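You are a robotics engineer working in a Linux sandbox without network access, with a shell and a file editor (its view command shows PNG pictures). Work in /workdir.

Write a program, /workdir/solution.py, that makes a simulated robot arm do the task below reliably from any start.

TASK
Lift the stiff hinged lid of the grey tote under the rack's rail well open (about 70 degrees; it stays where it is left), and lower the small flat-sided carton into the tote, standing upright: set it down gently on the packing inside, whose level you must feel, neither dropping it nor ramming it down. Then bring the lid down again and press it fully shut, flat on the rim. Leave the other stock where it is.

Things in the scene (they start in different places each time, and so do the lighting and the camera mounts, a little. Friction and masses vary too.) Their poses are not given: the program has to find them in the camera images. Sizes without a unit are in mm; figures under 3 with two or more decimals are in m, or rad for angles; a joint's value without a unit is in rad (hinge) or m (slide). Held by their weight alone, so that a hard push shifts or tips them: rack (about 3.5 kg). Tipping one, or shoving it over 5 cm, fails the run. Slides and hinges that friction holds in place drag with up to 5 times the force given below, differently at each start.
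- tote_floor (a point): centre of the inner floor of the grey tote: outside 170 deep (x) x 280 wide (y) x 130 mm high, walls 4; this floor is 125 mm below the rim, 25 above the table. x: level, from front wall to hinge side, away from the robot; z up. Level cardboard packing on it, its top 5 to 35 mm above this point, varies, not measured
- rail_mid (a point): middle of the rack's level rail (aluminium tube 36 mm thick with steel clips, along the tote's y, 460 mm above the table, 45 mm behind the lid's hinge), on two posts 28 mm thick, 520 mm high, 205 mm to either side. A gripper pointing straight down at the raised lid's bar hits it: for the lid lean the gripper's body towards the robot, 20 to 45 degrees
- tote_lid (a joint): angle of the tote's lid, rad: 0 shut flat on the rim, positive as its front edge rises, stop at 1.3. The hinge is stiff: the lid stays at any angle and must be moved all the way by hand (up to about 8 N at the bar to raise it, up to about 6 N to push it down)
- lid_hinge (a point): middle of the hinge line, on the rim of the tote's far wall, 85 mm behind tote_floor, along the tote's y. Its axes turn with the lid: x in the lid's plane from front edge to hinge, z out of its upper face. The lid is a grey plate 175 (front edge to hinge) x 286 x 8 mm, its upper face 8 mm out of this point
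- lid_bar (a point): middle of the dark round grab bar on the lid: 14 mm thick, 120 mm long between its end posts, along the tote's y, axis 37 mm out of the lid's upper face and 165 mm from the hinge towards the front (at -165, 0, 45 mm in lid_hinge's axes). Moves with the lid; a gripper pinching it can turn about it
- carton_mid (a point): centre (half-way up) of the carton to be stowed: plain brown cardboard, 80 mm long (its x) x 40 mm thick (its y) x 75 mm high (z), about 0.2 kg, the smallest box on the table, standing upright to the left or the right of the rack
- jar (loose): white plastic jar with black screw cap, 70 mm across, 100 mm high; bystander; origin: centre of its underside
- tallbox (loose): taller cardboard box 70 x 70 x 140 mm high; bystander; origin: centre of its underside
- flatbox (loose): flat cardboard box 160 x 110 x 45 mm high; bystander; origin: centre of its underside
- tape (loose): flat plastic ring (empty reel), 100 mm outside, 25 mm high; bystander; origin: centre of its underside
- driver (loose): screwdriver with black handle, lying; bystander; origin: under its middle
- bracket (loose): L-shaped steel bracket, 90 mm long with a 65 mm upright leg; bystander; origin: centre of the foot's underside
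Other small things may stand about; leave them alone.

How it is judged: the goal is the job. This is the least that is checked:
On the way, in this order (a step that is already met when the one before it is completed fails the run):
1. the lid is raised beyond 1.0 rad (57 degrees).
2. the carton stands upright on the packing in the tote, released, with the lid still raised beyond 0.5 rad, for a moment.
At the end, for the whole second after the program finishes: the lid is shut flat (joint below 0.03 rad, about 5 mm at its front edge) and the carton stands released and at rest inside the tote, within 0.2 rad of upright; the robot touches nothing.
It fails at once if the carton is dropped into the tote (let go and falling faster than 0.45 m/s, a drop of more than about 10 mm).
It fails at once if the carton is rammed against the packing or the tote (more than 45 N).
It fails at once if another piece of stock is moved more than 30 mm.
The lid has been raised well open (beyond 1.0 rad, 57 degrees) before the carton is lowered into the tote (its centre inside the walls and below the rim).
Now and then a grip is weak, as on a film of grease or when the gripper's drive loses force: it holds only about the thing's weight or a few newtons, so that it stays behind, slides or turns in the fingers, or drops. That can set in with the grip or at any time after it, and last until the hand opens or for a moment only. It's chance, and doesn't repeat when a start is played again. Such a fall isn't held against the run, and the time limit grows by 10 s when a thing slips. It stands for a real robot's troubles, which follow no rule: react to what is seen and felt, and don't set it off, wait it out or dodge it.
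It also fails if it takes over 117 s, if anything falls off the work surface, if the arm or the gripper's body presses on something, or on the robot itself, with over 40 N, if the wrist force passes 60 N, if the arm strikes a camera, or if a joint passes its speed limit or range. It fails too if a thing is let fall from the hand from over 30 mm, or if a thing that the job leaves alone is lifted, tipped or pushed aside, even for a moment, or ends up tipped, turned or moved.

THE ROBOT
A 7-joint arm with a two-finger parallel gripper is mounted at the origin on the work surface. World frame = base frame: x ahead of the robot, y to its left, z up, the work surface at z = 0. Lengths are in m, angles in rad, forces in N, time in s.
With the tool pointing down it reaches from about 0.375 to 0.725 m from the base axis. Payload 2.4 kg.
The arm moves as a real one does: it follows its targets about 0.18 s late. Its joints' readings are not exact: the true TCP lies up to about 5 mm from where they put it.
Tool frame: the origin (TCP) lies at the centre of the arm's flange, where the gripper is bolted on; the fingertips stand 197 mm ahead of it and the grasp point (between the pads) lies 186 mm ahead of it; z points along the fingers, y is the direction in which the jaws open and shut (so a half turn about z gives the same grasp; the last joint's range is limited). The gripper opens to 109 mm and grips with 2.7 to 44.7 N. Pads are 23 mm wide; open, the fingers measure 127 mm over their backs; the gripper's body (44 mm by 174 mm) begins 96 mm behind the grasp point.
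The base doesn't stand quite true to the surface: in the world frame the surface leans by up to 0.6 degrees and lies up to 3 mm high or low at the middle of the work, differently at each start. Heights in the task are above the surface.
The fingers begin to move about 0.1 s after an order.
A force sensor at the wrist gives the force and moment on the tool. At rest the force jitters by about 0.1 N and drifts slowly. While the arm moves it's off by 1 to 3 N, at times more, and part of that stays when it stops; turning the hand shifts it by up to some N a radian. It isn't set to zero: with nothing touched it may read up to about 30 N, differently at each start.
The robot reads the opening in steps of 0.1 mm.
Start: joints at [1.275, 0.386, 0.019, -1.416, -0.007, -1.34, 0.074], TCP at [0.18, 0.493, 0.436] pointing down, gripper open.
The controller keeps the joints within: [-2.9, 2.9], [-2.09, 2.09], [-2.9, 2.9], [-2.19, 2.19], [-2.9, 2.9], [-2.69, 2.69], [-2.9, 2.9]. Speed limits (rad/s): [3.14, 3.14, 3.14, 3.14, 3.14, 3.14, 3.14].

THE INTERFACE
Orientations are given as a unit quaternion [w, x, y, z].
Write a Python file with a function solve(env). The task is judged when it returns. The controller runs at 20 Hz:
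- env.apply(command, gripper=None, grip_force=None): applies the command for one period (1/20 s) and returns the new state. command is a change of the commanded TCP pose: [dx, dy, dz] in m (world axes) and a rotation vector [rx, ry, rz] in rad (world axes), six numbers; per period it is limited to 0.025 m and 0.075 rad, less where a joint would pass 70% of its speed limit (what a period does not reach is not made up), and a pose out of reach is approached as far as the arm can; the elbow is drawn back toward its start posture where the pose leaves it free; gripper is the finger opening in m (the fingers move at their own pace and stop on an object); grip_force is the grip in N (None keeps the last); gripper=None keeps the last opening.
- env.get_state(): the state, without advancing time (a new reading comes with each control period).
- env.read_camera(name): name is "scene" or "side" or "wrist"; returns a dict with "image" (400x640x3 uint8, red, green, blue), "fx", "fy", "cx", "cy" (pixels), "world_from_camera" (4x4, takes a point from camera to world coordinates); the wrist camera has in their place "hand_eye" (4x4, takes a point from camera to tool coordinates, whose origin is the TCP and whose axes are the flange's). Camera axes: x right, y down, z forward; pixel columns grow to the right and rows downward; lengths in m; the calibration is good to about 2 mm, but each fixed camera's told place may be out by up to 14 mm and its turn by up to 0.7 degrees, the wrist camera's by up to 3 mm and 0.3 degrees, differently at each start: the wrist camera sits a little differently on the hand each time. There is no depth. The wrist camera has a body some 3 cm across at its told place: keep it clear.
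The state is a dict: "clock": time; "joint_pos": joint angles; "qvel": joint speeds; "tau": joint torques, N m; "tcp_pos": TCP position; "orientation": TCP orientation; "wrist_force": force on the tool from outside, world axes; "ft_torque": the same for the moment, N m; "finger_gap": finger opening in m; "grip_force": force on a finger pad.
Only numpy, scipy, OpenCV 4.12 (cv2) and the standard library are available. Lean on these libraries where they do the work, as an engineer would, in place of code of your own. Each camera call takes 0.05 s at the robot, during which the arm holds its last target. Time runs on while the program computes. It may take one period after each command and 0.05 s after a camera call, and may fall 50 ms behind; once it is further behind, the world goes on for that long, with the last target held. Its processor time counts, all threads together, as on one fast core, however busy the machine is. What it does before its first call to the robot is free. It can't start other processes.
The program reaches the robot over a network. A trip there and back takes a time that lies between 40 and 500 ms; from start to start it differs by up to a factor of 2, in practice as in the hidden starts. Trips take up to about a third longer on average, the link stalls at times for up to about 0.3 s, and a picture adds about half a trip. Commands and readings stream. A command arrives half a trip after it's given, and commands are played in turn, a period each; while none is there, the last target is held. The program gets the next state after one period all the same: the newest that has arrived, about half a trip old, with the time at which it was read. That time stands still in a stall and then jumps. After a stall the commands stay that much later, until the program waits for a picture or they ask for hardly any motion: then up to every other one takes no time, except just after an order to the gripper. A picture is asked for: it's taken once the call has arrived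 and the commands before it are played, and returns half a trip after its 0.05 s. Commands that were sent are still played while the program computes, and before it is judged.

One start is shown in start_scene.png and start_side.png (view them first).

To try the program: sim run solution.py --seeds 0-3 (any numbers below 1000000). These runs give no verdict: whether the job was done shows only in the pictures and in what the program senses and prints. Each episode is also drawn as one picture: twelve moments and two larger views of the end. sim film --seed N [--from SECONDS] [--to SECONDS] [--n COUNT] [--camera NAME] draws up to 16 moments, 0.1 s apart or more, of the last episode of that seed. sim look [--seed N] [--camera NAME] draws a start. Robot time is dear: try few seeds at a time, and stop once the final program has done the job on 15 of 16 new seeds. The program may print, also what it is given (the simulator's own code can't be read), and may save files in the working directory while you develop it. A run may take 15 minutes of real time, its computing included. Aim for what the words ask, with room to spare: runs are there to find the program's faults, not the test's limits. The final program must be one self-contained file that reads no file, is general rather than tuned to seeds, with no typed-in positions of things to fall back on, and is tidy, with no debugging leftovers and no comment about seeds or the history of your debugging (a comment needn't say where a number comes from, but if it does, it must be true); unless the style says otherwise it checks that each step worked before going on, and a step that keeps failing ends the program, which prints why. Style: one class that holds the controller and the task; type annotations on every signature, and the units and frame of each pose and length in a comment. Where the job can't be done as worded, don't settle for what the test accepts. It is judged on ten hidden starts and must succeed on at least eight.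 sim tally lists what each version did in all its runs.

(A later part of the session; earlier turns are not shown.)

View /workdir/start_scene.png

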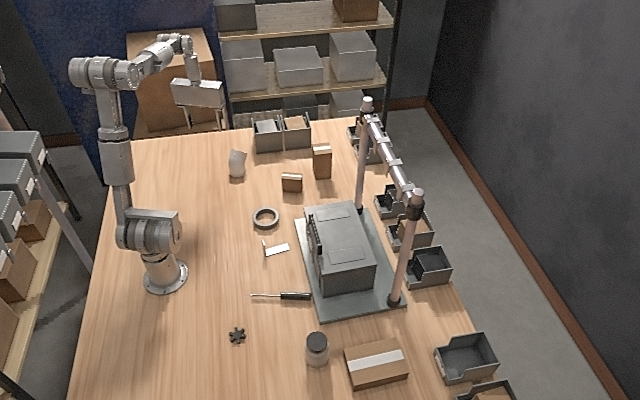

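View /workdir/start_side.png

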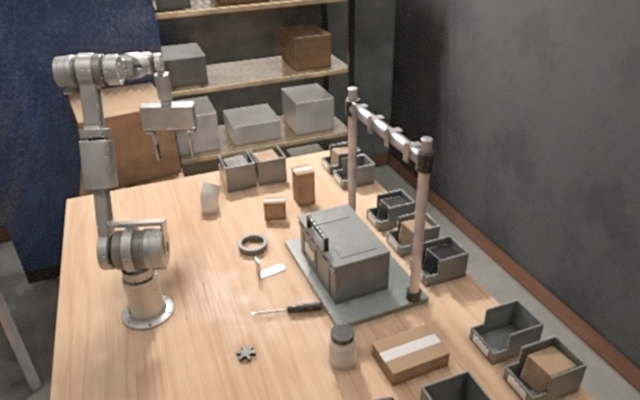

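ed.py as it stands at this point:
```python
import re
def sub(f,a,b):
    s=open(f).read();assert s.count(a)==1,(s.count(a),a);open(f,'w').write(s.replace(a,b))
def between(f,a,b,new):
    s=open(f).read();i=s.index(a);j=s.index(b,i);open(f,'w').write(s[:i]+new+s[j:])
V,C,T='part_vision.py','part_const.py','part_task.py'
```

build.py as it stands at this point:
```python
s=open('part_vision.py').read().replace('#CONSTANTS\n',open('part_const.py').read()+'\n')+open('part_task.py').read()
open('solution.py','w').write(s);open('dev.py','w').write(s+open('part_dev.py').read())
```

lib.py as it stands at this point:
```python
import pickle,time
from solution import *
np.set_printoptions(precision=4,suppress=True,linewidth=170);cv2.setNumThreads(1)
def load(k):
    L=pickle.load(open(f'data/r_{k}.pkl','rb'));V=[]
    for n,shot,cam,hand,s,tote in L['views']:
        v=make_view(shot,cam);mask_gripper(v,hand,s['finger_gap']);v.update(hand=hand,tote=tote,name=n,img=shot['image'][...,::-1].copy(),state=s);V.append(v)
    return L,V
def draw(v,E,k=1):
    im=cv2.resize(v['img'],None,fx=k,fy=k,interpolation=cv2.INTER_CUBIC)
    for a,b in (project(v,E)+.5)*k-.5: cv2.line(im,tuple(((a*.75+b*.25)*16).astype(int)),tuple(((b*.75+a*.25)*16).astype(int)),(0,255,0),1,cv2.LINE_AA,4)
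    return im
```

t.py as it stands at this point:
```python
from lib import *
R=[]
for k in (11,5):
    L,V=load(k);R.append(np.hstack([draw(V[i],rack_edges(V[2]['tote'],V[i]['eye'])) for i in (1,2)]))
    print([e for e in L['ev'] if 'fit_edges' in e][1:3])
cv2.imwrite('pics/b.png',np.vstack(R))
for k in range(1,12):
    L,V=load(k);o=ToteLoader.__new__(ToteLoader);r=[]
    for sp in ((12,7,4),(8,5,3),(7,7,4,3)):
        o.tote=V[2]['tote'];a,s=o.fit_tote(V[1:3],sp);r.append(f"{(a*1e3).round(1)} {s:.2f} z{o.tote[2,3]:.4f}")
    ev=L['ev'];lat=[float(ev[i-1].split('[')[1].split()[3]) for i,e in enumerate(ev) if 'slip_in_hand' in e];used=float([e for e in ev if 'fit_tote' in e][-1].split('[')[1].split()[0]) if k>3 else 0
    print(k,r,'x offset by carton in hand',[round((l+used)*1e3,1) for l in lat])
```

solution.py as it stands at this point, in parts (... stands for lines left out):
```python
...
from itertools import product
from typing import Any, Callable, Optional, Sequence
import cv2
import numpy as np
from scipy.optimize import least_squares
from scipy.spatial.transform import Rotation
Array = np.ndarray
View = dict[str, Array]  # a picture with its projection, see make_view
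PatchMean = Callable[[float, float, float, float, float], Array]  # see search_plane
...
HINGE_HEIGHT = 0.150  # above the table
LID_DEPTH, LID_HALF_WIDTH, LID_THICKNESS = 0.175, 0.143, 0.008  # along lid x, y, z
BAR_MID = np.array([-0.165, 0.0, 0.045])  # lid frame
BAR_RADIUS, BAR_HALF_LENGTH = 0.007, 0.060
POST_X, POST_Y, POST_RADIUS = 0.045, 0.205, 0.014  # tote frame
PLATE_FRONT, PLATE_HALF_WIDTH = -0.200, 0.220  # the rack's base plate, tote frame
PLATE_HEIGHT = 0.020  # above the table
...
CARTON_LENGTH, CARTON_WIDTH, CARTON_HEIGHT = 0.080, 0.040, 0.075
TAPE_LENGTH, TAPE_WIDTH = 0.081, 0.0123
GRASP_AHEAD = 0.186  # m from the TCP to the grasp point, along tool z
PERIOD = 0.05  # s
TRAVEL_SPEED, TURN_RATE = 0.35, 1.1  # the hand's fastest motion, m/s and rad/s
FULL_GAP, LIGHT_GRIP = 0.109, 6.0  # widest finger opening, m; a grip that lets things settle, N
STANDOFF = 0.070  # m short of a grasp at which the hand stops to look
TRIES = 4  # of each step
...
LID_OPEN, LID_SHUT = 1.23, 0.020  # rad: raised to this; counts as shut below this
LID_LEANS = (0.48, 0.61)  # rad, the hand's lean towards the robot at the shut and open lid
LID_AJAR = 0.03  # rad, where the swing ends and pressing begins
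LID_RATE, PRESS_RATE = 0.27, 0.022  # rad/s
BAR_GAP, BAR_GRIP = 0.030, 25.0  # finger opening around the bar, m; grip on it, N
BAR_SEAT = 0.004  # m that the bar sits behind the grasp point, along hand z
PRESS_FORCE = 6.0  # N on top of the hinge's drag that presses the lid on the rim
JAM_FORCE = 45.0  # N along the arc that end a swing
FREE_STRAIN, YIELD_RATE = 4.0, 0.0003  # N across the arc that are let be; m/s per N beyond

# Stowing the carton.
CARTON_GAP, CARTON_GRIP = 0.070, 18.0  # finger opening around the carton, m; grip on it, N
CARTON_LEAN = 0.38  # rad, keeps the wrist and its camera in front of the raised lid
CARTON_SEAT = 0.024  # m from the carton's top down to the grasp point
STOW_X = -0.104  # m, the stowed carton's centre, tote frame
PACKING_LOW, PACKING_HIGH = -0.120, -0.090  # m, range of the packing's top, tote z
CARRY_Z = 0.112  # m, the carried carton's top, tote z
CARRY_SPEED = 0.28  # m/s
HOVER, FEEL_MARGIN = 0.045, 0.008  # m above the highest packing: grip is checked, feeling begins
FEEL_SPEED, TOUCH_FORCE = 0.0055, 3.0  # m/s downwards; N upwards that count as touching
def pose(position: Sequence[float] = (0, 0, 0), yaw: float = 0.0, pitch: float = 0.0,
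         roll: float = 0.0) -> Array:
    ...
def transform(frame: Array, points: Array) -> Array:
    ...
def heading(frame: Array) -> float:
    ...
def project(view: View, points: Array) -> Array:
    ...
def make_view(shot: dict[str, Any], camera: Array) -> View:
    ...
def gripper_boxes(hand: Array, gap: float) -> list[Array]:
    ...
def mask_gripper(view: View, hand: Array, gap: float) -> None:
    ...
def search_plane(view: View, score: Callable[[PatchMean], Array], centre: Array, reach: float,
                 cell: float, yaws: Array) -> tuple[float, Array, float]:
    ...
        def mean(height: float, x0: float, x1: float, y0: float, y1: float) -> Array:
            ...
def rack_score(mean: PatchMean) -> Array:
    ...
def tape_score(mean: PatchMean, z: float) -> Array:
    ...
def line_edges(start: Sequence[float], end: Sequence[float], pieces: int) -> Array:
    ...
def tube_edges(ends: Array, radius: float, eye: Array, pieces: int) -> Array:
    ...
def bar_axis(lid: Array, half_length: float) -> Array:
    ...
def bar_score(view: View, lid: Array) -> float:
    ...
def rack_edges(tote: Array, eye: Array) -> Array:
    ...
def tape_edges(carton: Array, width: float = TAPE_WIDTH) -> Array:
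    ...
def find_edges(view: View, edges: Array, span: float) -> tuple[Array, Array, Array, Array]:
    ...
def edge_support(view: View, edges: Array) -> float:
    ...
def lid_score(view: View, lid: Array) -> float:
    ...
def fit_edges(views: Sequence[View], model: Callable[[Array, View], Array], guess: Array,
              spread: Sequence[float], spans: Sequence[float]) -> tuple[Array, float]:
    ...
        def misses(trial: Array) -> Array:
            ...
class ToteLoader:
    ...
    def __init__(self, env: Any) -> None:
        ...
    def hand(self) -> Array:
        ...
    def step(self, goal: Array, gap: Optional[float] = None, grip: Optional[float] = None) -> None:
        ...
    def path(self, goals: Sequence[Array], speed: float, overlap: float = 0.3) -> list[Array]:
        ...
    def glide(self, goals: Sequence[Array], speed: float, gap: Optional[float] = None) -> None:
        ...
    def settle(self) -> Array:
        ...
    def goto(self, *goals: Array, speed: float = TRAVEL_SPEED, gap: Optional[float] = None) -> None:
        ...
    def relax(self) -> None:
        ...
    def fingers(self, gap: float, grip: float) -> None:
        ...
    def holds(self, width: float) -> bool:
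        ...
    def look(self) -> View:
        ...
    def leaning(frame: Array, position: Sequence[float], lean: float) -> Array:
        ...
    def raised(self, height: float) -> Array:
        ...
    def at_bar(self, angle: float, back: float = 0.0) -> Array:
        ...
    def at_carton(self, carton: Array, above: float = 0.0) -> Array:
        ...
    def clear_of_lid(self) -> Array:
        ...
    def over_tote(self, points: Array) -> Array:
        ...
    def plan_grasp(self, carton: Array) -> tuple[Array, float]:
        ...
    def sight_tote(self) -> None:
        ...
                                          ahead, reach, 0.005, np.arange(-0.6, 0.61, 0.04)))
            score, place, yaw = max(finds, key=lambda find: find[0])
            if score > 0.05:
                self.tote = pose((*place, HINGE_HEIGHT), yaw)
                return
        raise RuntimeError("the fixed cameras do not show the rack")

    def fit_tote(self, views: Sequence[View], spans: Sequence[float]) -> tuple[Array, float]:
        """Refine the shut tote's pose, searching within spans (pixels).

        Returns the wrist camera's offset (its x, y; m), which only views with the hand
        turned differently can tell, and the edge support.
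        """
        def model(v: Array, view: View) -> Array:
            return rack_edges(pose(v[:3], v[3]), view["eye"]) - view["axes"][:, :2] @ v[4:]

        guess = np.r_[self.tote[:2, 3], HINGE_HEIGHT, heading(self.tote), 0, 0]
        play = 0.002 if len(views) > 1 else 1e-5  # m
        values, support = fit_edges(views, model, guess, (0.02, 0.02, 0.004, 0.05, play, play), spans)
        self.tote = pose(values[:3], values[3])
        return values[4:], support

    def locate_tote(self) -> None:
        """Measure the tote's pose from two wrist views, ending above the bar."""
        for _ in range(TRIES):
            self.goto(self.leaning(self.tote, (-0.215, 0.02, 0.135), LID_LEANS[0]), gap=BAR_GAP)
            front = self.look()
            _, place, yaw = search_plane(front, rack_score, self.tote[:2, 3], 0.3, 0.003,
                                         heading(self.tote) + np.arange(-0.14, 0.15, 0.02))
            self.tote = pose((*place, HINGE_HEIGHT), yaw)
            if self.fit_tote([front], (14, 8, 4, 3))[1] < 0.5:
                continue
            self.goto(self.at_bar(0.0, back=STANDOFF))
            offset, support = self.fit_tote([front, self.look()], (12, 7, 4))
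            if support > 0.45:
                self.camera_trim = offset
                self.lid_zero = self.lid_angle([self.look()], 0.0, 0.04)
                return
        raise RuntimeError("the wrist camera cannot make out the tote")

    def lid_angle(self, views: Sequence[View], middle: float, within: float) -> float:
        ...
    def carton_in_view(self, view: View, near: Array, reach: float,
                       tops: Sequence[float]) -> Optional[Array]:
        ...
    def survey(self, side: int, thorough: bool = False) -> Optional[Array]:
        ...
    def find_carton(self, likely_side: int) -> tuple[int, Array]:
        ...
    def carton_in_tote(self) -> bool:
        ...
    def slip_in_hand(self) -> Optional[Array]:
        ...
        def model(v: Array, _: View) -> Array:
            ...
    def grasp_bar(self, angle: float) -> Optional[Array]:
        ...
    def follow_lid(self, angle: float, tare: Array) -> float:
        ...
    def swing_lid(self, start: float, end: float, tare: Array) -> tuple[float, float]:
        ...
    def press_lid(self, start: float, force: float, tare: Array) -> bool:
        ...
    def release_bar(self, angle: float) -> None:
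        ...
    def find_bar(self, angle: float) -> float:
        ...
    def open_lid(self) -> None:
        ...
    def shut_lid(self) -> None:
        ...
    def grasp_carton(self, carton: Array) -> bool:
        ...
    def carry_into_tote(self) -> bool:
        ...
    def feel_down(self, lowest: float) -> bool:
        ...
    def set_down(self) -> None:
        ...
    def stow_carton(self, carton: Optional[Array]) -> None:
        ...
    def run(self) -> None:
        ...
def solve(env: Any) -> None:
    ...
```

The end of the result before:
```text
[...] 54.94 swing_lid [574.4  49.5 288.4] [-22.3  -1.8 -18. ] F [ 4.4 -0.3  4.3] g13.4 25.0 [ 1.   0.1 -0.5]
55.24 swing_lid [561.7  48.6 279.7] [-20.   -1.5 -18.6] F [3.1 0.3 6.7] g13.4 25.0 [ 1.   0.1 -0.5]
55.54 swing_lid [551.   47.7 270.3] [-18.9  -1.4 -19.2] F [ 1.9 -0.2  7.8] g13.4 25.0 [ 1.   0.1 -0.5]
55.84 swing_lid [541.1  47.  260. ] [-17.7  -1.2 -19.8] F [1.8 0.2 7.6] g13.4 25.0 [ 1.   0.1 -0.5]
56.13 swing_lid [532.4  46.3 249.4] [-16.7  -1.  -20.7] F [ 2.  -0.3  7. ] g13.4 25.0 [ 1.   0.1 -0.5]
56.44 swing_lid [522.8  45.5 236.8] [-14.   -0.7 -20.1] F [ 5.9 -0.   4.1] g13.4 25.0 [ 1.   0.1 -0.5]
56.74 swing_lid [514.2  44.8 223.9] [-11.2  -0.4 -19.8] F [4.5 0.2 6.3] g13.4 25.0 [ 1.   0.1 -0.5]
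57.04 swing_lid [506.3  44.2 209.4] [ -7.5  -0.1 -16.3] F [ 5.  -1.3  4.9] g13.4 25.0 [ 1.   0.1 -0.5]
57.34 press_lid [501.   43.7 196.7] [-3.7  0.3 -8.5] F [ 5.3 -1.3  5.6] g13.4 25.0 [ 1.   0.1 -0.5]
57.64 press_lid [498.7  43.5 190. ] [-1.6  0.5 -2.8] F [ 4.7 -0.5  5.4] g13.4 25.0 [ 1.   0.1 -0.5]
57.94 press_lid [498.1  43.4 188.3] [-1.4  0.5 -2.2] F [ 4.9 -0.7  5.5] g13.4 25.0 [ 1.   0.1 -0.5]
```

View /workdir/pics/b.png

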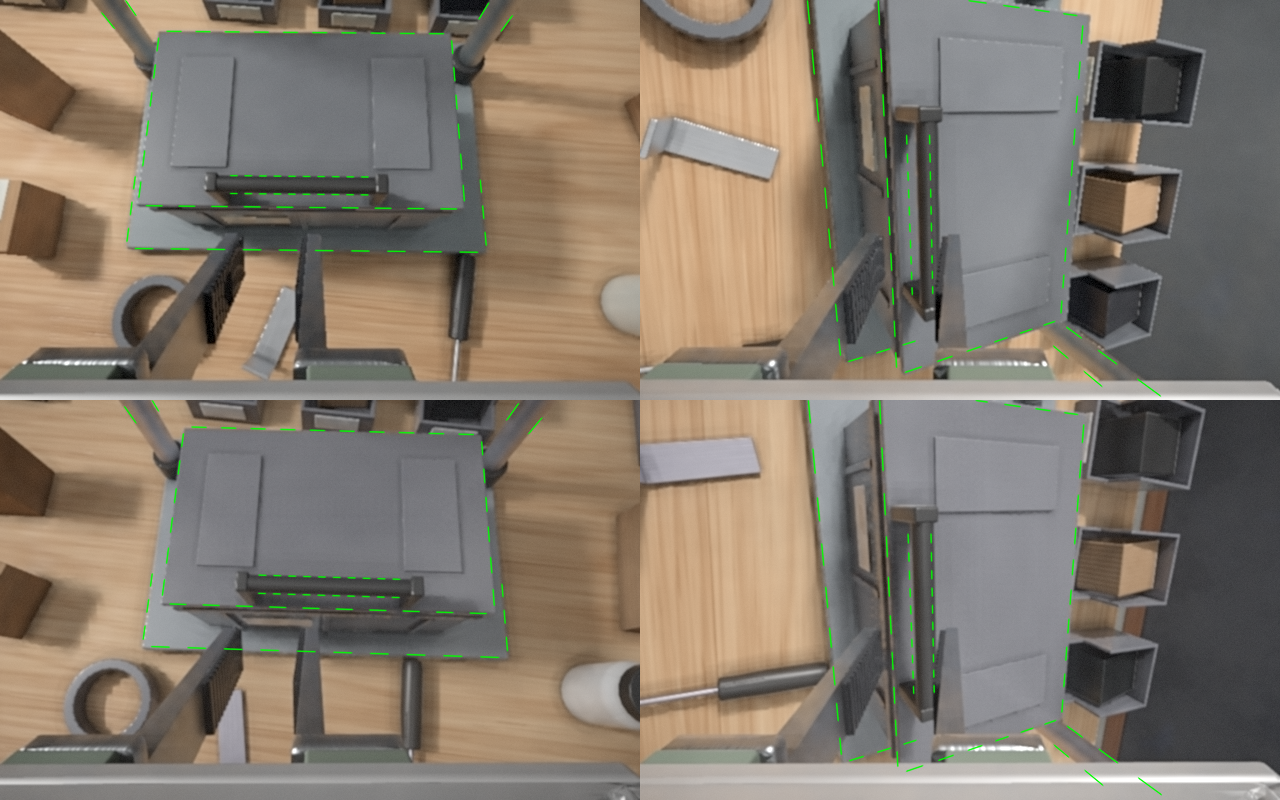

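```bash
cd /workdir; cat > e6.py <<'E'
from ed import *
sub(C,'4.0, 0.0003','10.0, 0.0003')
sub(T,'views: Sequence[View], spans: Sequence[float]) -> tuple[Array, float]:','views: Sequence[View]) -> tuple[Array, float]:')
sub(T,"Refine the shut tote's pose, searching within spans (pixels).","Refine the shut tote's pose by the likelier of a narrow and a wide edge search.")
sub(T,'''        values, support = fit_edges(views, model, guess, (0.02, 0.02, 0.004, 0.05, play, play), spans)
''','''        fits = [fit_edges(views, model, guess, (0.02, 0.02, 0.004, 0.05, play, play), spans)
                for spans in ((8, 5, 3), (13, 7, 4, 3))]
        values, support = max(fits, key=lambda fit: fit[1] - np.sum((fit[0][4:] / 0.02) ** 2))
''')
sub(T,'heading(self.tote), 0, 0]','heading(self.tote), 0, 0]  # world x, y, z, yaw; offset')
sub(T,'[front], (14, 8, 4, 3))','[front])')
sub(T,'self.look()], (12, 7, 4))','self.look()])')
E
python3 e6.py; python3 build.py; cat > t.py <<'E'
from lib import *
for k in range(12):
    L,V=load(k);o=ToteLoader.__new__(ToteLoader);T=V[1]['tote']
    _,p,y=search_plane(V[1],rack_score,T[:2,3],.3,.003,heading(T)+np.arange(-.14,.15,.02));o.tote=pose((*p,.15),y)
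    s0=o.fit_tote(V[1:2])[1];a,s=o.fit_tote(V[1:3]);print(k,round(s0,2),(a*1e3).round(1),round(s,2),o.tote[:3,3])
E
python3 t.py; sim run solution.py --seeds 100-103
```

```text
0 0.89 [-1.  -2.4] 0.76 [0.6916 0.0226 0.1488]
1 0.85 [ 1.4 -2.5] 0.85 [ 0.6865 -0.0016  0.1443]
2 0.89 [-1.  -0.7] 0.76 [ 0.6626 -0.0331  0.1446]
3 0.88 [-2.4 -3.2] 0.72 [0.662  0.0035 0.1452]
4 0.8 [-2.2 -0.9] 0.67 [ 0.6847 -0.0218  0.1482]
5 0.85 [-1.6 -0.3] 0.75 [ 0.673 -0.001  0.146]
6 0.96 [-1.1 -1.6] 0.79 [0.6567 0.0028 0.1475]
7 0.92 [-1.8  1.9] 0.77 [ 0.6797 -0.062   0.1441]
8 0.9 [-0.5 -1. ] 0.78 [0.6726 0.0652 0.146 ]
9 0.92 [-3.3  0.8] 0.81 [0.683  0.0139 0.1439]
10 0.86 [ 0.3 -2. ] 0.71 [ 0.67   -0.0052  0.144 ]
11 0.89 [-2.5 -2.9] 0.73 [0.6624 0.0514 0.1433]
seed 100: ran (64.06 s, 2.02 s of it while the program computed)
  peaks (forces smoothed over 0.04 s; joint_speed as a share of its limit): {'wrist_N': 18.51, 'joint_speed': 0.38}
  printed:
    Done: the carton stands in the tote and the lid is shut.
seed 101: ran (58.81 s, 1.43 s of it while the program computed)
  peaks (forces smoothed over 0.04 s; joint_speed as a share of its limit): {'wrist_N': 16.96, 'joint_speed': 0.53}
  printed:
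    Done: the carton stands in the tote and the lid is shut.
seed 102: ran (62.66 s, 1.98 s of it while the program computed)
  peaks (forces smoothed over 0.04 s; joint_speed as a share of its limit): {'wrist_N': 22.29, 'joint_speed': 0.42}
  printed:
    Done: the carton stands in the tote and the lid is shut.
seed 103: ran (63.36 s, 1.48 s of it while the program computed)
  peaks (forces smoothed over 0.04 s; joint_speed as a share of its limit): {'wrist_N': 22.64, 'joint_speed': 0.52}
  printed:
    Done: the carton stands in the tote and the lid is shut.
seed 100 drawn, picture: /workdir/pics/film_19_100.png
seed 101 drawn, picture: /workdir/pics/film_19_101.png
seed 102 drawn, picture: /workdir/pics/film_19_102.png
seed 103 drawn, picture: /workdir/pics/film_19_103.png
4 run
```

```bash
cd /workdir; sim run solution.py --seeds 104-109
```

View /workdir/pics/film_19_102.png

```text
seed 104: ran (65.8 s, 1.43 s of it while the program computed)
  peaks (forces smoothed over 0.04 s; joint_speed as a share of its limit): {'wrist_N': 24.15, 'joint_speed': 0.47}
  printed:
    Done: the carton stands in the tote and the lid is shut.
seed 105: ran (68.75 s, 2.35 s of it while the program computed)
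  peaks (forces smoothed over 0.04 s; joint_speed as a share of its limit): {'wrist_N': 23.55, 'joint_speed': 0.38}
  printed:
    Done: the carton stands in the tote and the lid is shut.
seed 106: ran (64.31 s, 1.91 s of it while the program computed)
  peaks (forces smoothed over 0.04 s; joint_speed as a share of its limit): {'wrist_N': 18.0, 'joint_speed': 0.49}
  printed:
    Done: the carton stands in the tote and the lid is shut.
seed 107: ran (61.63 s, 1.5 s of it while the program computed)
  peaks (forces smoothed over 0.04 s; joint_speed as a share of its limit): {'wrist_N': 21.27, 'joint_speed': 0.59}
  printed:
    Done: the carton stands in the tote and the lid is shut.
seed 108: ran (59.36 s, 1.92 s of it while the program computed)
  peaks (forces smoothed over 0.04 s; joint_speed as a share of its limit): {'wrist_N': 19.04, 'joint_speed': 0.36}
  printed:
    Done: the carton stands in the tote and the lid is shut.
seed 109: ran (60.54 s, 1.38 s of it while the program computed)
  peaks (forces smoothed over 0.04 s; joint_speed as a share of its limit): {'wrist_N': 17.73, 'joint_speed': 0.52}
  printed:
    Done: the carton stands in the tote and the lid is shut.
seed 104 drawn, picture: /workdir/pics/film_25_104.png
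seed 105 drawn, picture: /workdir/pics/film_25_105.png
seed 106 drawn, picture: /workdir/pics/film_25_106.png
seed 107 drawn, picture: /workdir/pics/film_25_107.png
seed 108 drawn, picture: /workdir/pics/film_25_108.png
seed 109 drawn, picture: /workdir/pics/film_25_109.png
6 run
```

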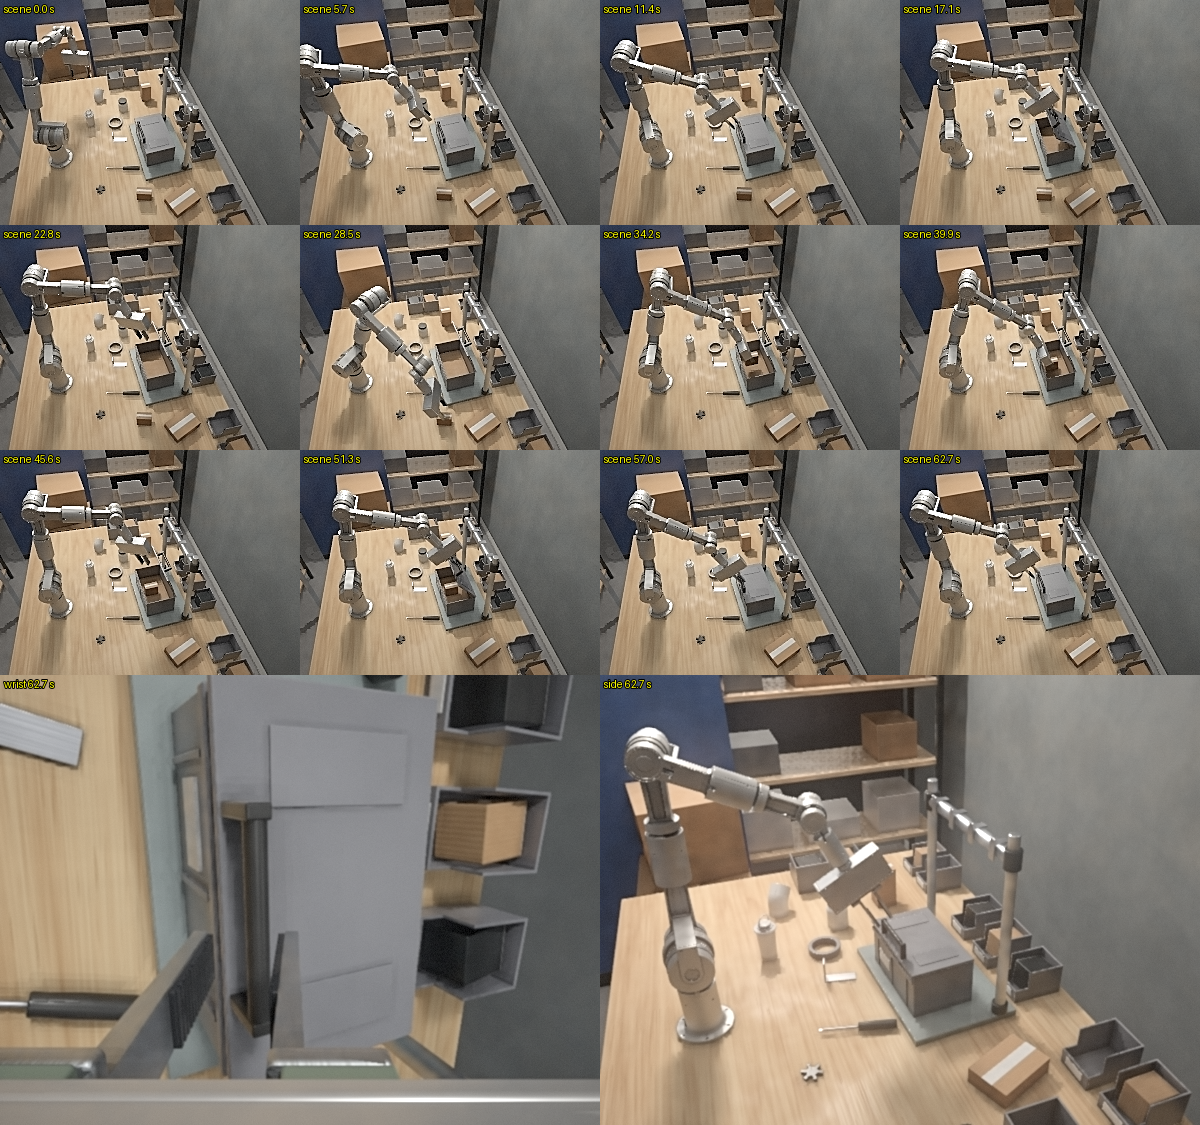

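```bash
cd /workdir; sim run solution.py --seeds 110-115; sim tally; cat > t.py <<'E'
import cv2,glob,numpy as np
for name,ss in (('a',range(100,108)),('b',range(108,116))):
    R=[]
    for s in ss:
        im=cv2.imread(glob.glob(f'pics/film_*_{s}.png')[0]);f=lambda i:cv2.resize(im[i//4*225+55:i//4*225+225,i%4*300+70:i%4*300+230],None,fx=1.6,fy=1.6,interpolation=cv2.INTER_CUBIC)
        r=np.hstack([f(0),f(8),f(11)]);cv2.putText(r,str(s),(3,16),0,.6,(0,255,0),2);R.append(r)
    cv2.imwrite(f'pics/{name}.png',np.vstack([np.hstack(R[i:i+2]) for i in range(0,8,2)]))
E
python3 t.py; sed -n 1,65p solution.py; grep -n -i -E 'seed|debug|open\(|pickle' solution.py
```

View /workdir/pics/a.png

View /workdir/pics/b.png

```text
seed 110: ran (66.16 s, 2.04 s of it while the program computed)
  peaks (forces smoothed over 0.04 s; joint_speed as a share of its limit): {'wrist_N': 18.36, 'joint_speed': 0.36}
  printed:
    Done: the carton stands in the tote and the lid is shut.
seed 111: ran (65.17 s, 1.43 s of it while the program computed)
  peaks (forces smoothed over 0.04 s; joint_speed as a share of its limit): {'wrist_N': 19.19, 'joint_speed': 0.38}
  printed:
    Done: the carton stands in the tote and the lid is shut.
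seed 112: ran (71.38 s, 2.46 s of it while the program computed)
  peaks (forces smoothed over 0.04 s; joint_speed as a share of its limit): {'wrist_N': 20.35, 'joint_speed': 0.36}
  printed:
    The carton is missed or has slipped out beside the tote: looking for it.
    Done: the carton stands in the tote and the lid is shut.
seed 113: ran (60.2 s, 1.39 s of it while the program computed)
  peaks (forces smoothed over 0.04 s; joint_speed as a share of its limit): {'wrist_N': 21.84, 'joint_speed': 0.47}
  printed:
    Done: the carton stands in the tote and the lid is shut.
seed 114: ran (63.86 s, 1.51 s of it while the program computed)
  peaks (forces smoothed over 0.04 s; joint_speed as a share of its limit): {'wrist_N': 16.74, 'joint_speed': 0.44}
  printed:
    Done: the carton stands in the tote and the lid is shut.
seed 115: ran (60.88 s, 1.47 s of it while the program computed)
  peaks (forces smoothed over 0.04 s; joint_speed as a share of its limit): {'wrist_N': 18.1, 'joint_speed': 0.59}
  printed:
    Done: the carton stands in the tote and the lid is shut.
seed 110 drawn, picture: /workdir/pics/film_31_110.png
seed 111 drawn, picture: /workdir/pics/film_31_111.png
seed 112 drawn, picture: /workdir/pics/film_31_112.png
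seed 113 drawn, picture: /workdir/pics/film_31_113.png
seed 114 drawn, picture: /workdir/pics/film_31_114.png
seed 115 drawn, picture: /workdir/pics/film_31_115.png
6 run
version 1, probe0.py: 1 runs, on seeds 1; peak wrist force 0 N, highest fall 0 mm, largest shift of a thing to be left alone 0 mm
version 2, probe1.py: 2 runs, on seeds 0-1; peak wrist force 1 N, highest fall 0 mm, largest shift of a thing to be left alone 0 mm
version 3, dev.py: 1 runs, on seeds 0; peak wrist force 24 N, highest fall 100 mm, largest shift of a thing to be left alone 0 mm
version 4, dev.py: 3 runs, on seeds 1-3; peak wrist force 31 N, highest fall 0 mm, largest shift of a thing to be left alone 0 mm
version 5, dev.py: 6 runs, on seeds 4-9; peak wrist force 31 N, highest fall 0 mm, largest shift of a thing to be left alone 0 mm
version 6, devf.py: 1 runs, on seeds 10; peak wrist force 20 N, highest fall 35 mm, largest shift of a thing to be left alone 0 mm
version 7, devf.py: 1 runs, on seeds 11; peak wrist force 21 N, highest fall 1 mm, largest shift of a thing to be left alone 0 mm
version 8, solution.py as it stands: 16 runs, on seeds 100-115; peak wrist force 24 N, highest fall 0 mm, largest shift of a thing to be left alone 0 mm
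"""Open the tote's lid, stow the carton on the packing inside, and shut the lid.

Lengths are in m, angles in rad, forces in N, times in s. Poses are 4x4 matrices
that take a point from the named frame to the world, unless a comment says otherwise.
  world:  the robot's base frame, z up
  tote:   origin at the middle of the hinge line, x from front wall to hinge, z up
  lid:    the tote frame, turned about its y by the lid's angle
  carton: origin at the middle of the carton's top face, x along its length, z up
  hand:   the tool's axes, with the origin at the grasp point between the pads
"""
from itertools import product
from typing import Any, Callable, Optional, Sequence

import cv2
import numpy as np
from scipy.optimize import least_squares
from scipy.spatial.transform import Rotation

Array = np.ndarray
View = dict[str, Array]  # a picture with its projection, see make_view
PatchMean = Callable[[float, float, float, float, float], Array]  # see search_plane

# Tote and rack, m.
HINGE_HEIGHT = 0.150  # above the table
LID_DEPTH, LID_HALF_WIDTH, LID_THICKNESS = 0.175, 0.143, 0.008  # along lid x, y, z
BAR_MID = np.array([-0.165, 0.0, 0.045])  # lid frame
BAR_RADIUS, BAR_HALF_LENGTH = 0.007, 0.060
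POST_X, POST_Y, POST_RADIUS = 0.045, 0.205, 0.014  # tote frame
PLATE_FRONT, PLATE_HALF_WIDTH = -0.200, 0.220  # the rack's base plate, tote frame
PLATE_HEIGHT = 0.020  # above the table

# Carton, m, along its own x, y, z. A pale tape runs along the middle of its top.
CARTON_LENGTH, CARTON_WIDTH, CARTON_HEIGHT = 0.080, 0.040, 0.075
TAPE_LENGTH, TAPE_WIDTH = 0.081, 0.0123

GRASP_AHEAD = 0.186  # m from the TCP to the grasp point, along tool z
PERIOD = 0.05  # s
TRAVEL_SPEED, TURN_RATE = 0.35, 1.1  # the hand's fastest motion, m/s and rad/s
FULL_GAP, LIGHT_GRIP = 0.109, 6.0  # widest finger opening, m; a grip that lets things settle, N
STANDOFF = 0.070  # m short of a grasp at which the hand stops to look
TRIES = 4  # of each step

# Working the lid.
LID_OPEN, LID_SHUT = 1.23, 0.020  # rad: raised to this; counts as shut below this
LID_LEANS = (0.48, 0.61)  # rad, the hand's lean towards the robot at the shut and open lid
LID_AJAR = 0.03  # rad, where the swing ends and pressing begins
LID_RATE, PRESS_RATE = 0.27, 0.022  # rad/s
BAR_GAP, BAR_GRIP = 0.030, 25.0  # finger opening around the bar, m; grip on it, N
BAR_SEAT = 0.004  # m that the bar sits behind the grasp point, along hand z
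PRESS_FORCE = 6.0  # N on top of the hinge's drag that presses the lid on the rim
JAM_FORCE = 45.0  # N along the arc that end a swing
FREE_STRAIN, YIELD_RATE = 10.0, 0.0003  # N across the arc that are let be; m/s per N beyond

# Stowing the carton.
CARTON_GAP, CARTON_GRIP = 0.070, 18.0  # finger opening around the carton, m; grip on it, N
CARTON_LEAN = 0.38  # rad, keeps the wrist and its camera in front of the raised lid
CARTON_SEAT = 0.024  # m from the carton's top down to the grasp point
STOW_X = -0.104  # m, the stowed carton's centre, tote frame
PACKING_LOW, PACKING_HIGH = -0.120, -0.090  # m, range of the packing's top, tote z
CARRY_Z = 0.112  # m, the carried carton's top, tote z
CARRY_SPEED = 0.28  # m/s
HOVER, FEEL_MARGIN = 0.045, 0.008  # m above the highest packing: grip is checked, feeling begins
FEEL_SPEED, TOUCH_FORCE = 0.0055, 3.0  # m/s downwards; N upwards that count as touching
```

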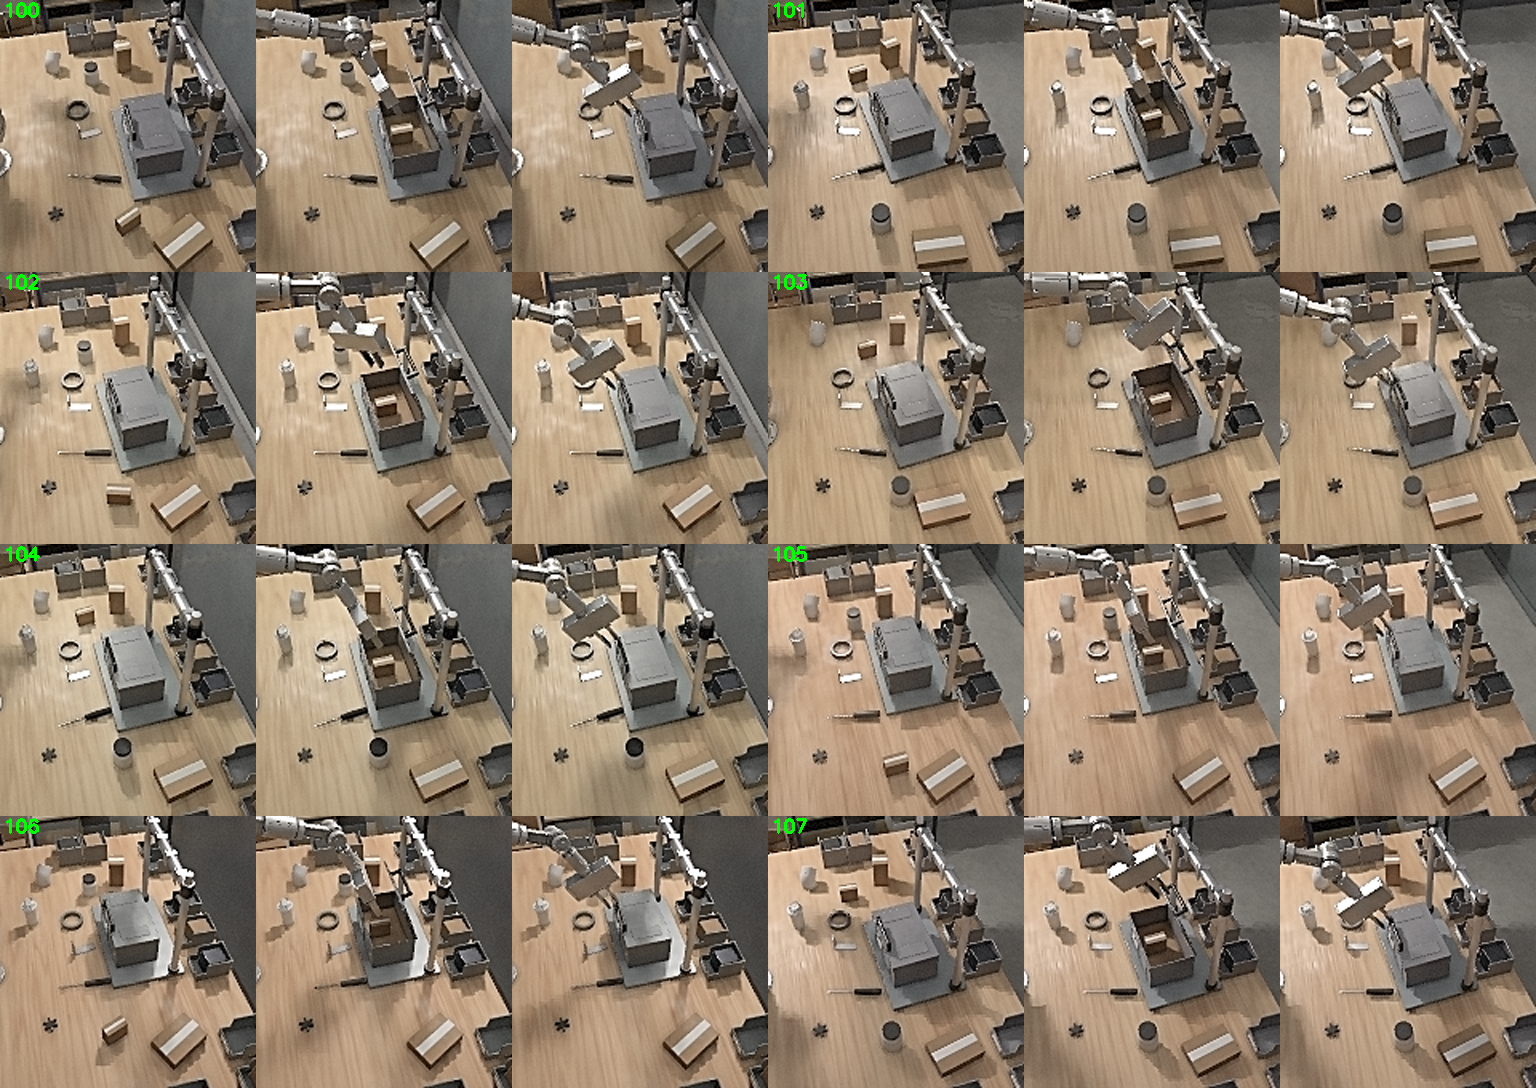

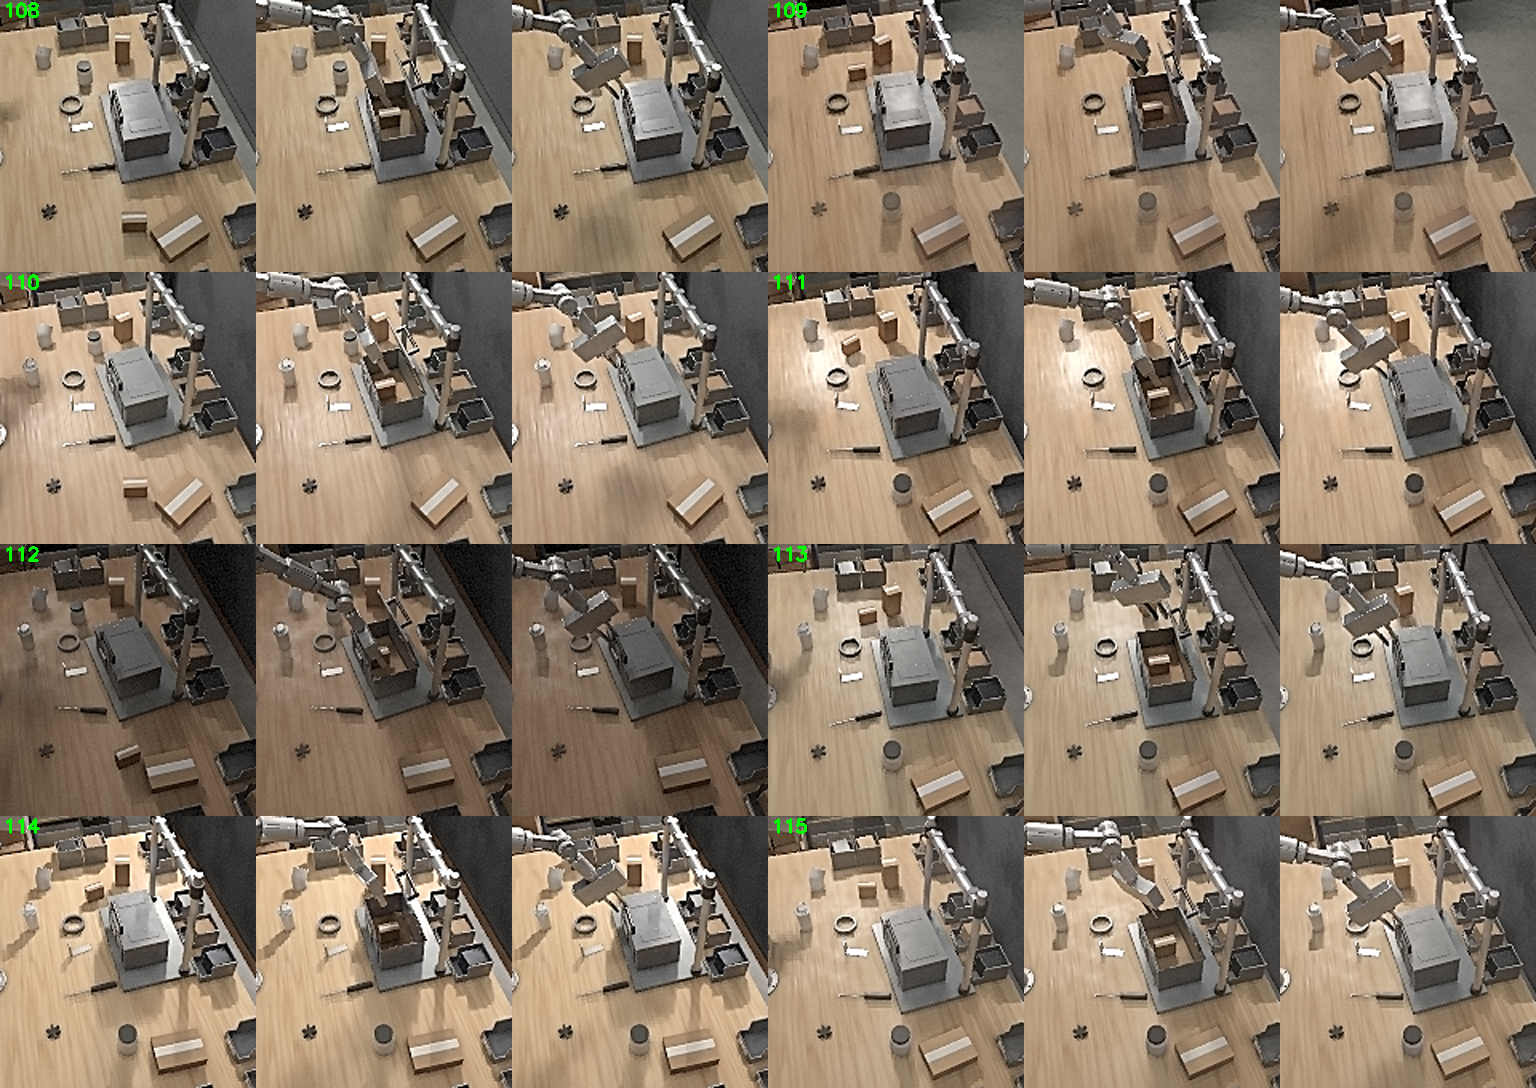

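```bash
cd /workdir; p=$(sim film --seed 112 --from 28 --to 33.5 --n 12 --camera wrist | awk '{print $NF}'); cp $p pics/a.png; mkdir -p dev && mv part_*.py e?.py build.py dev.py devf.py inj.py lib.py show.py summ.py t.py tv.py fk.py probe?.py data dev/; rm -rf __pycache__; ls
```

View /workdir/pics/a.png

```text
dev
pics
solution.py
start_scene.png
start_side.png
```

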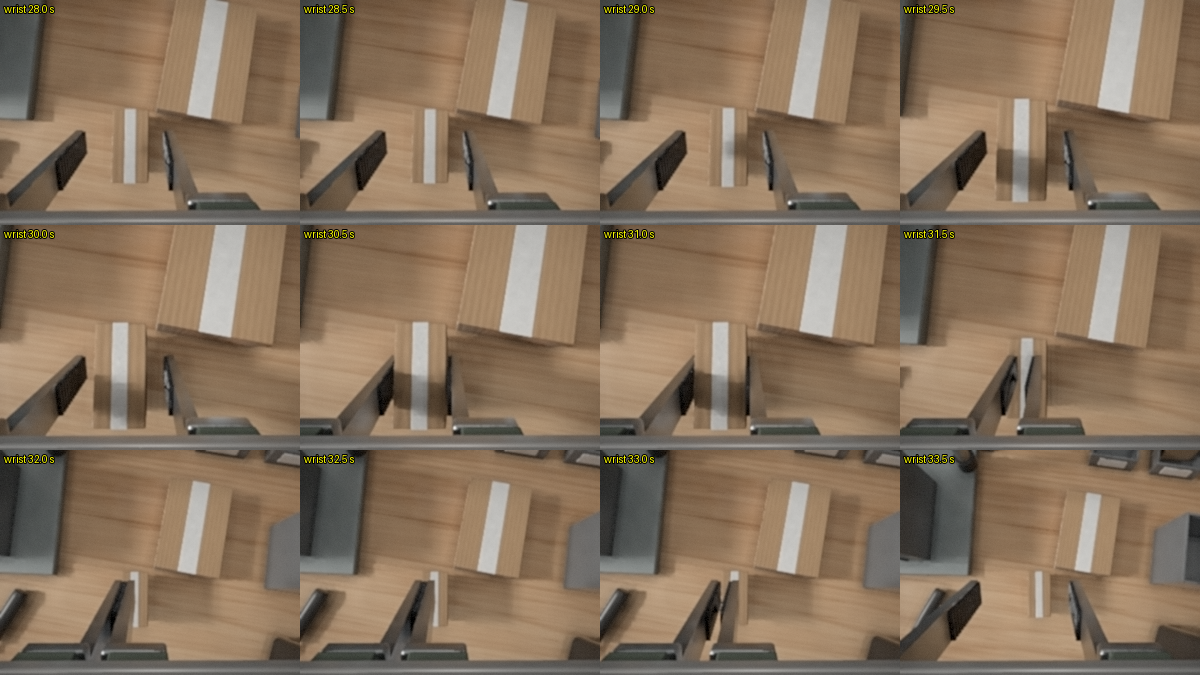

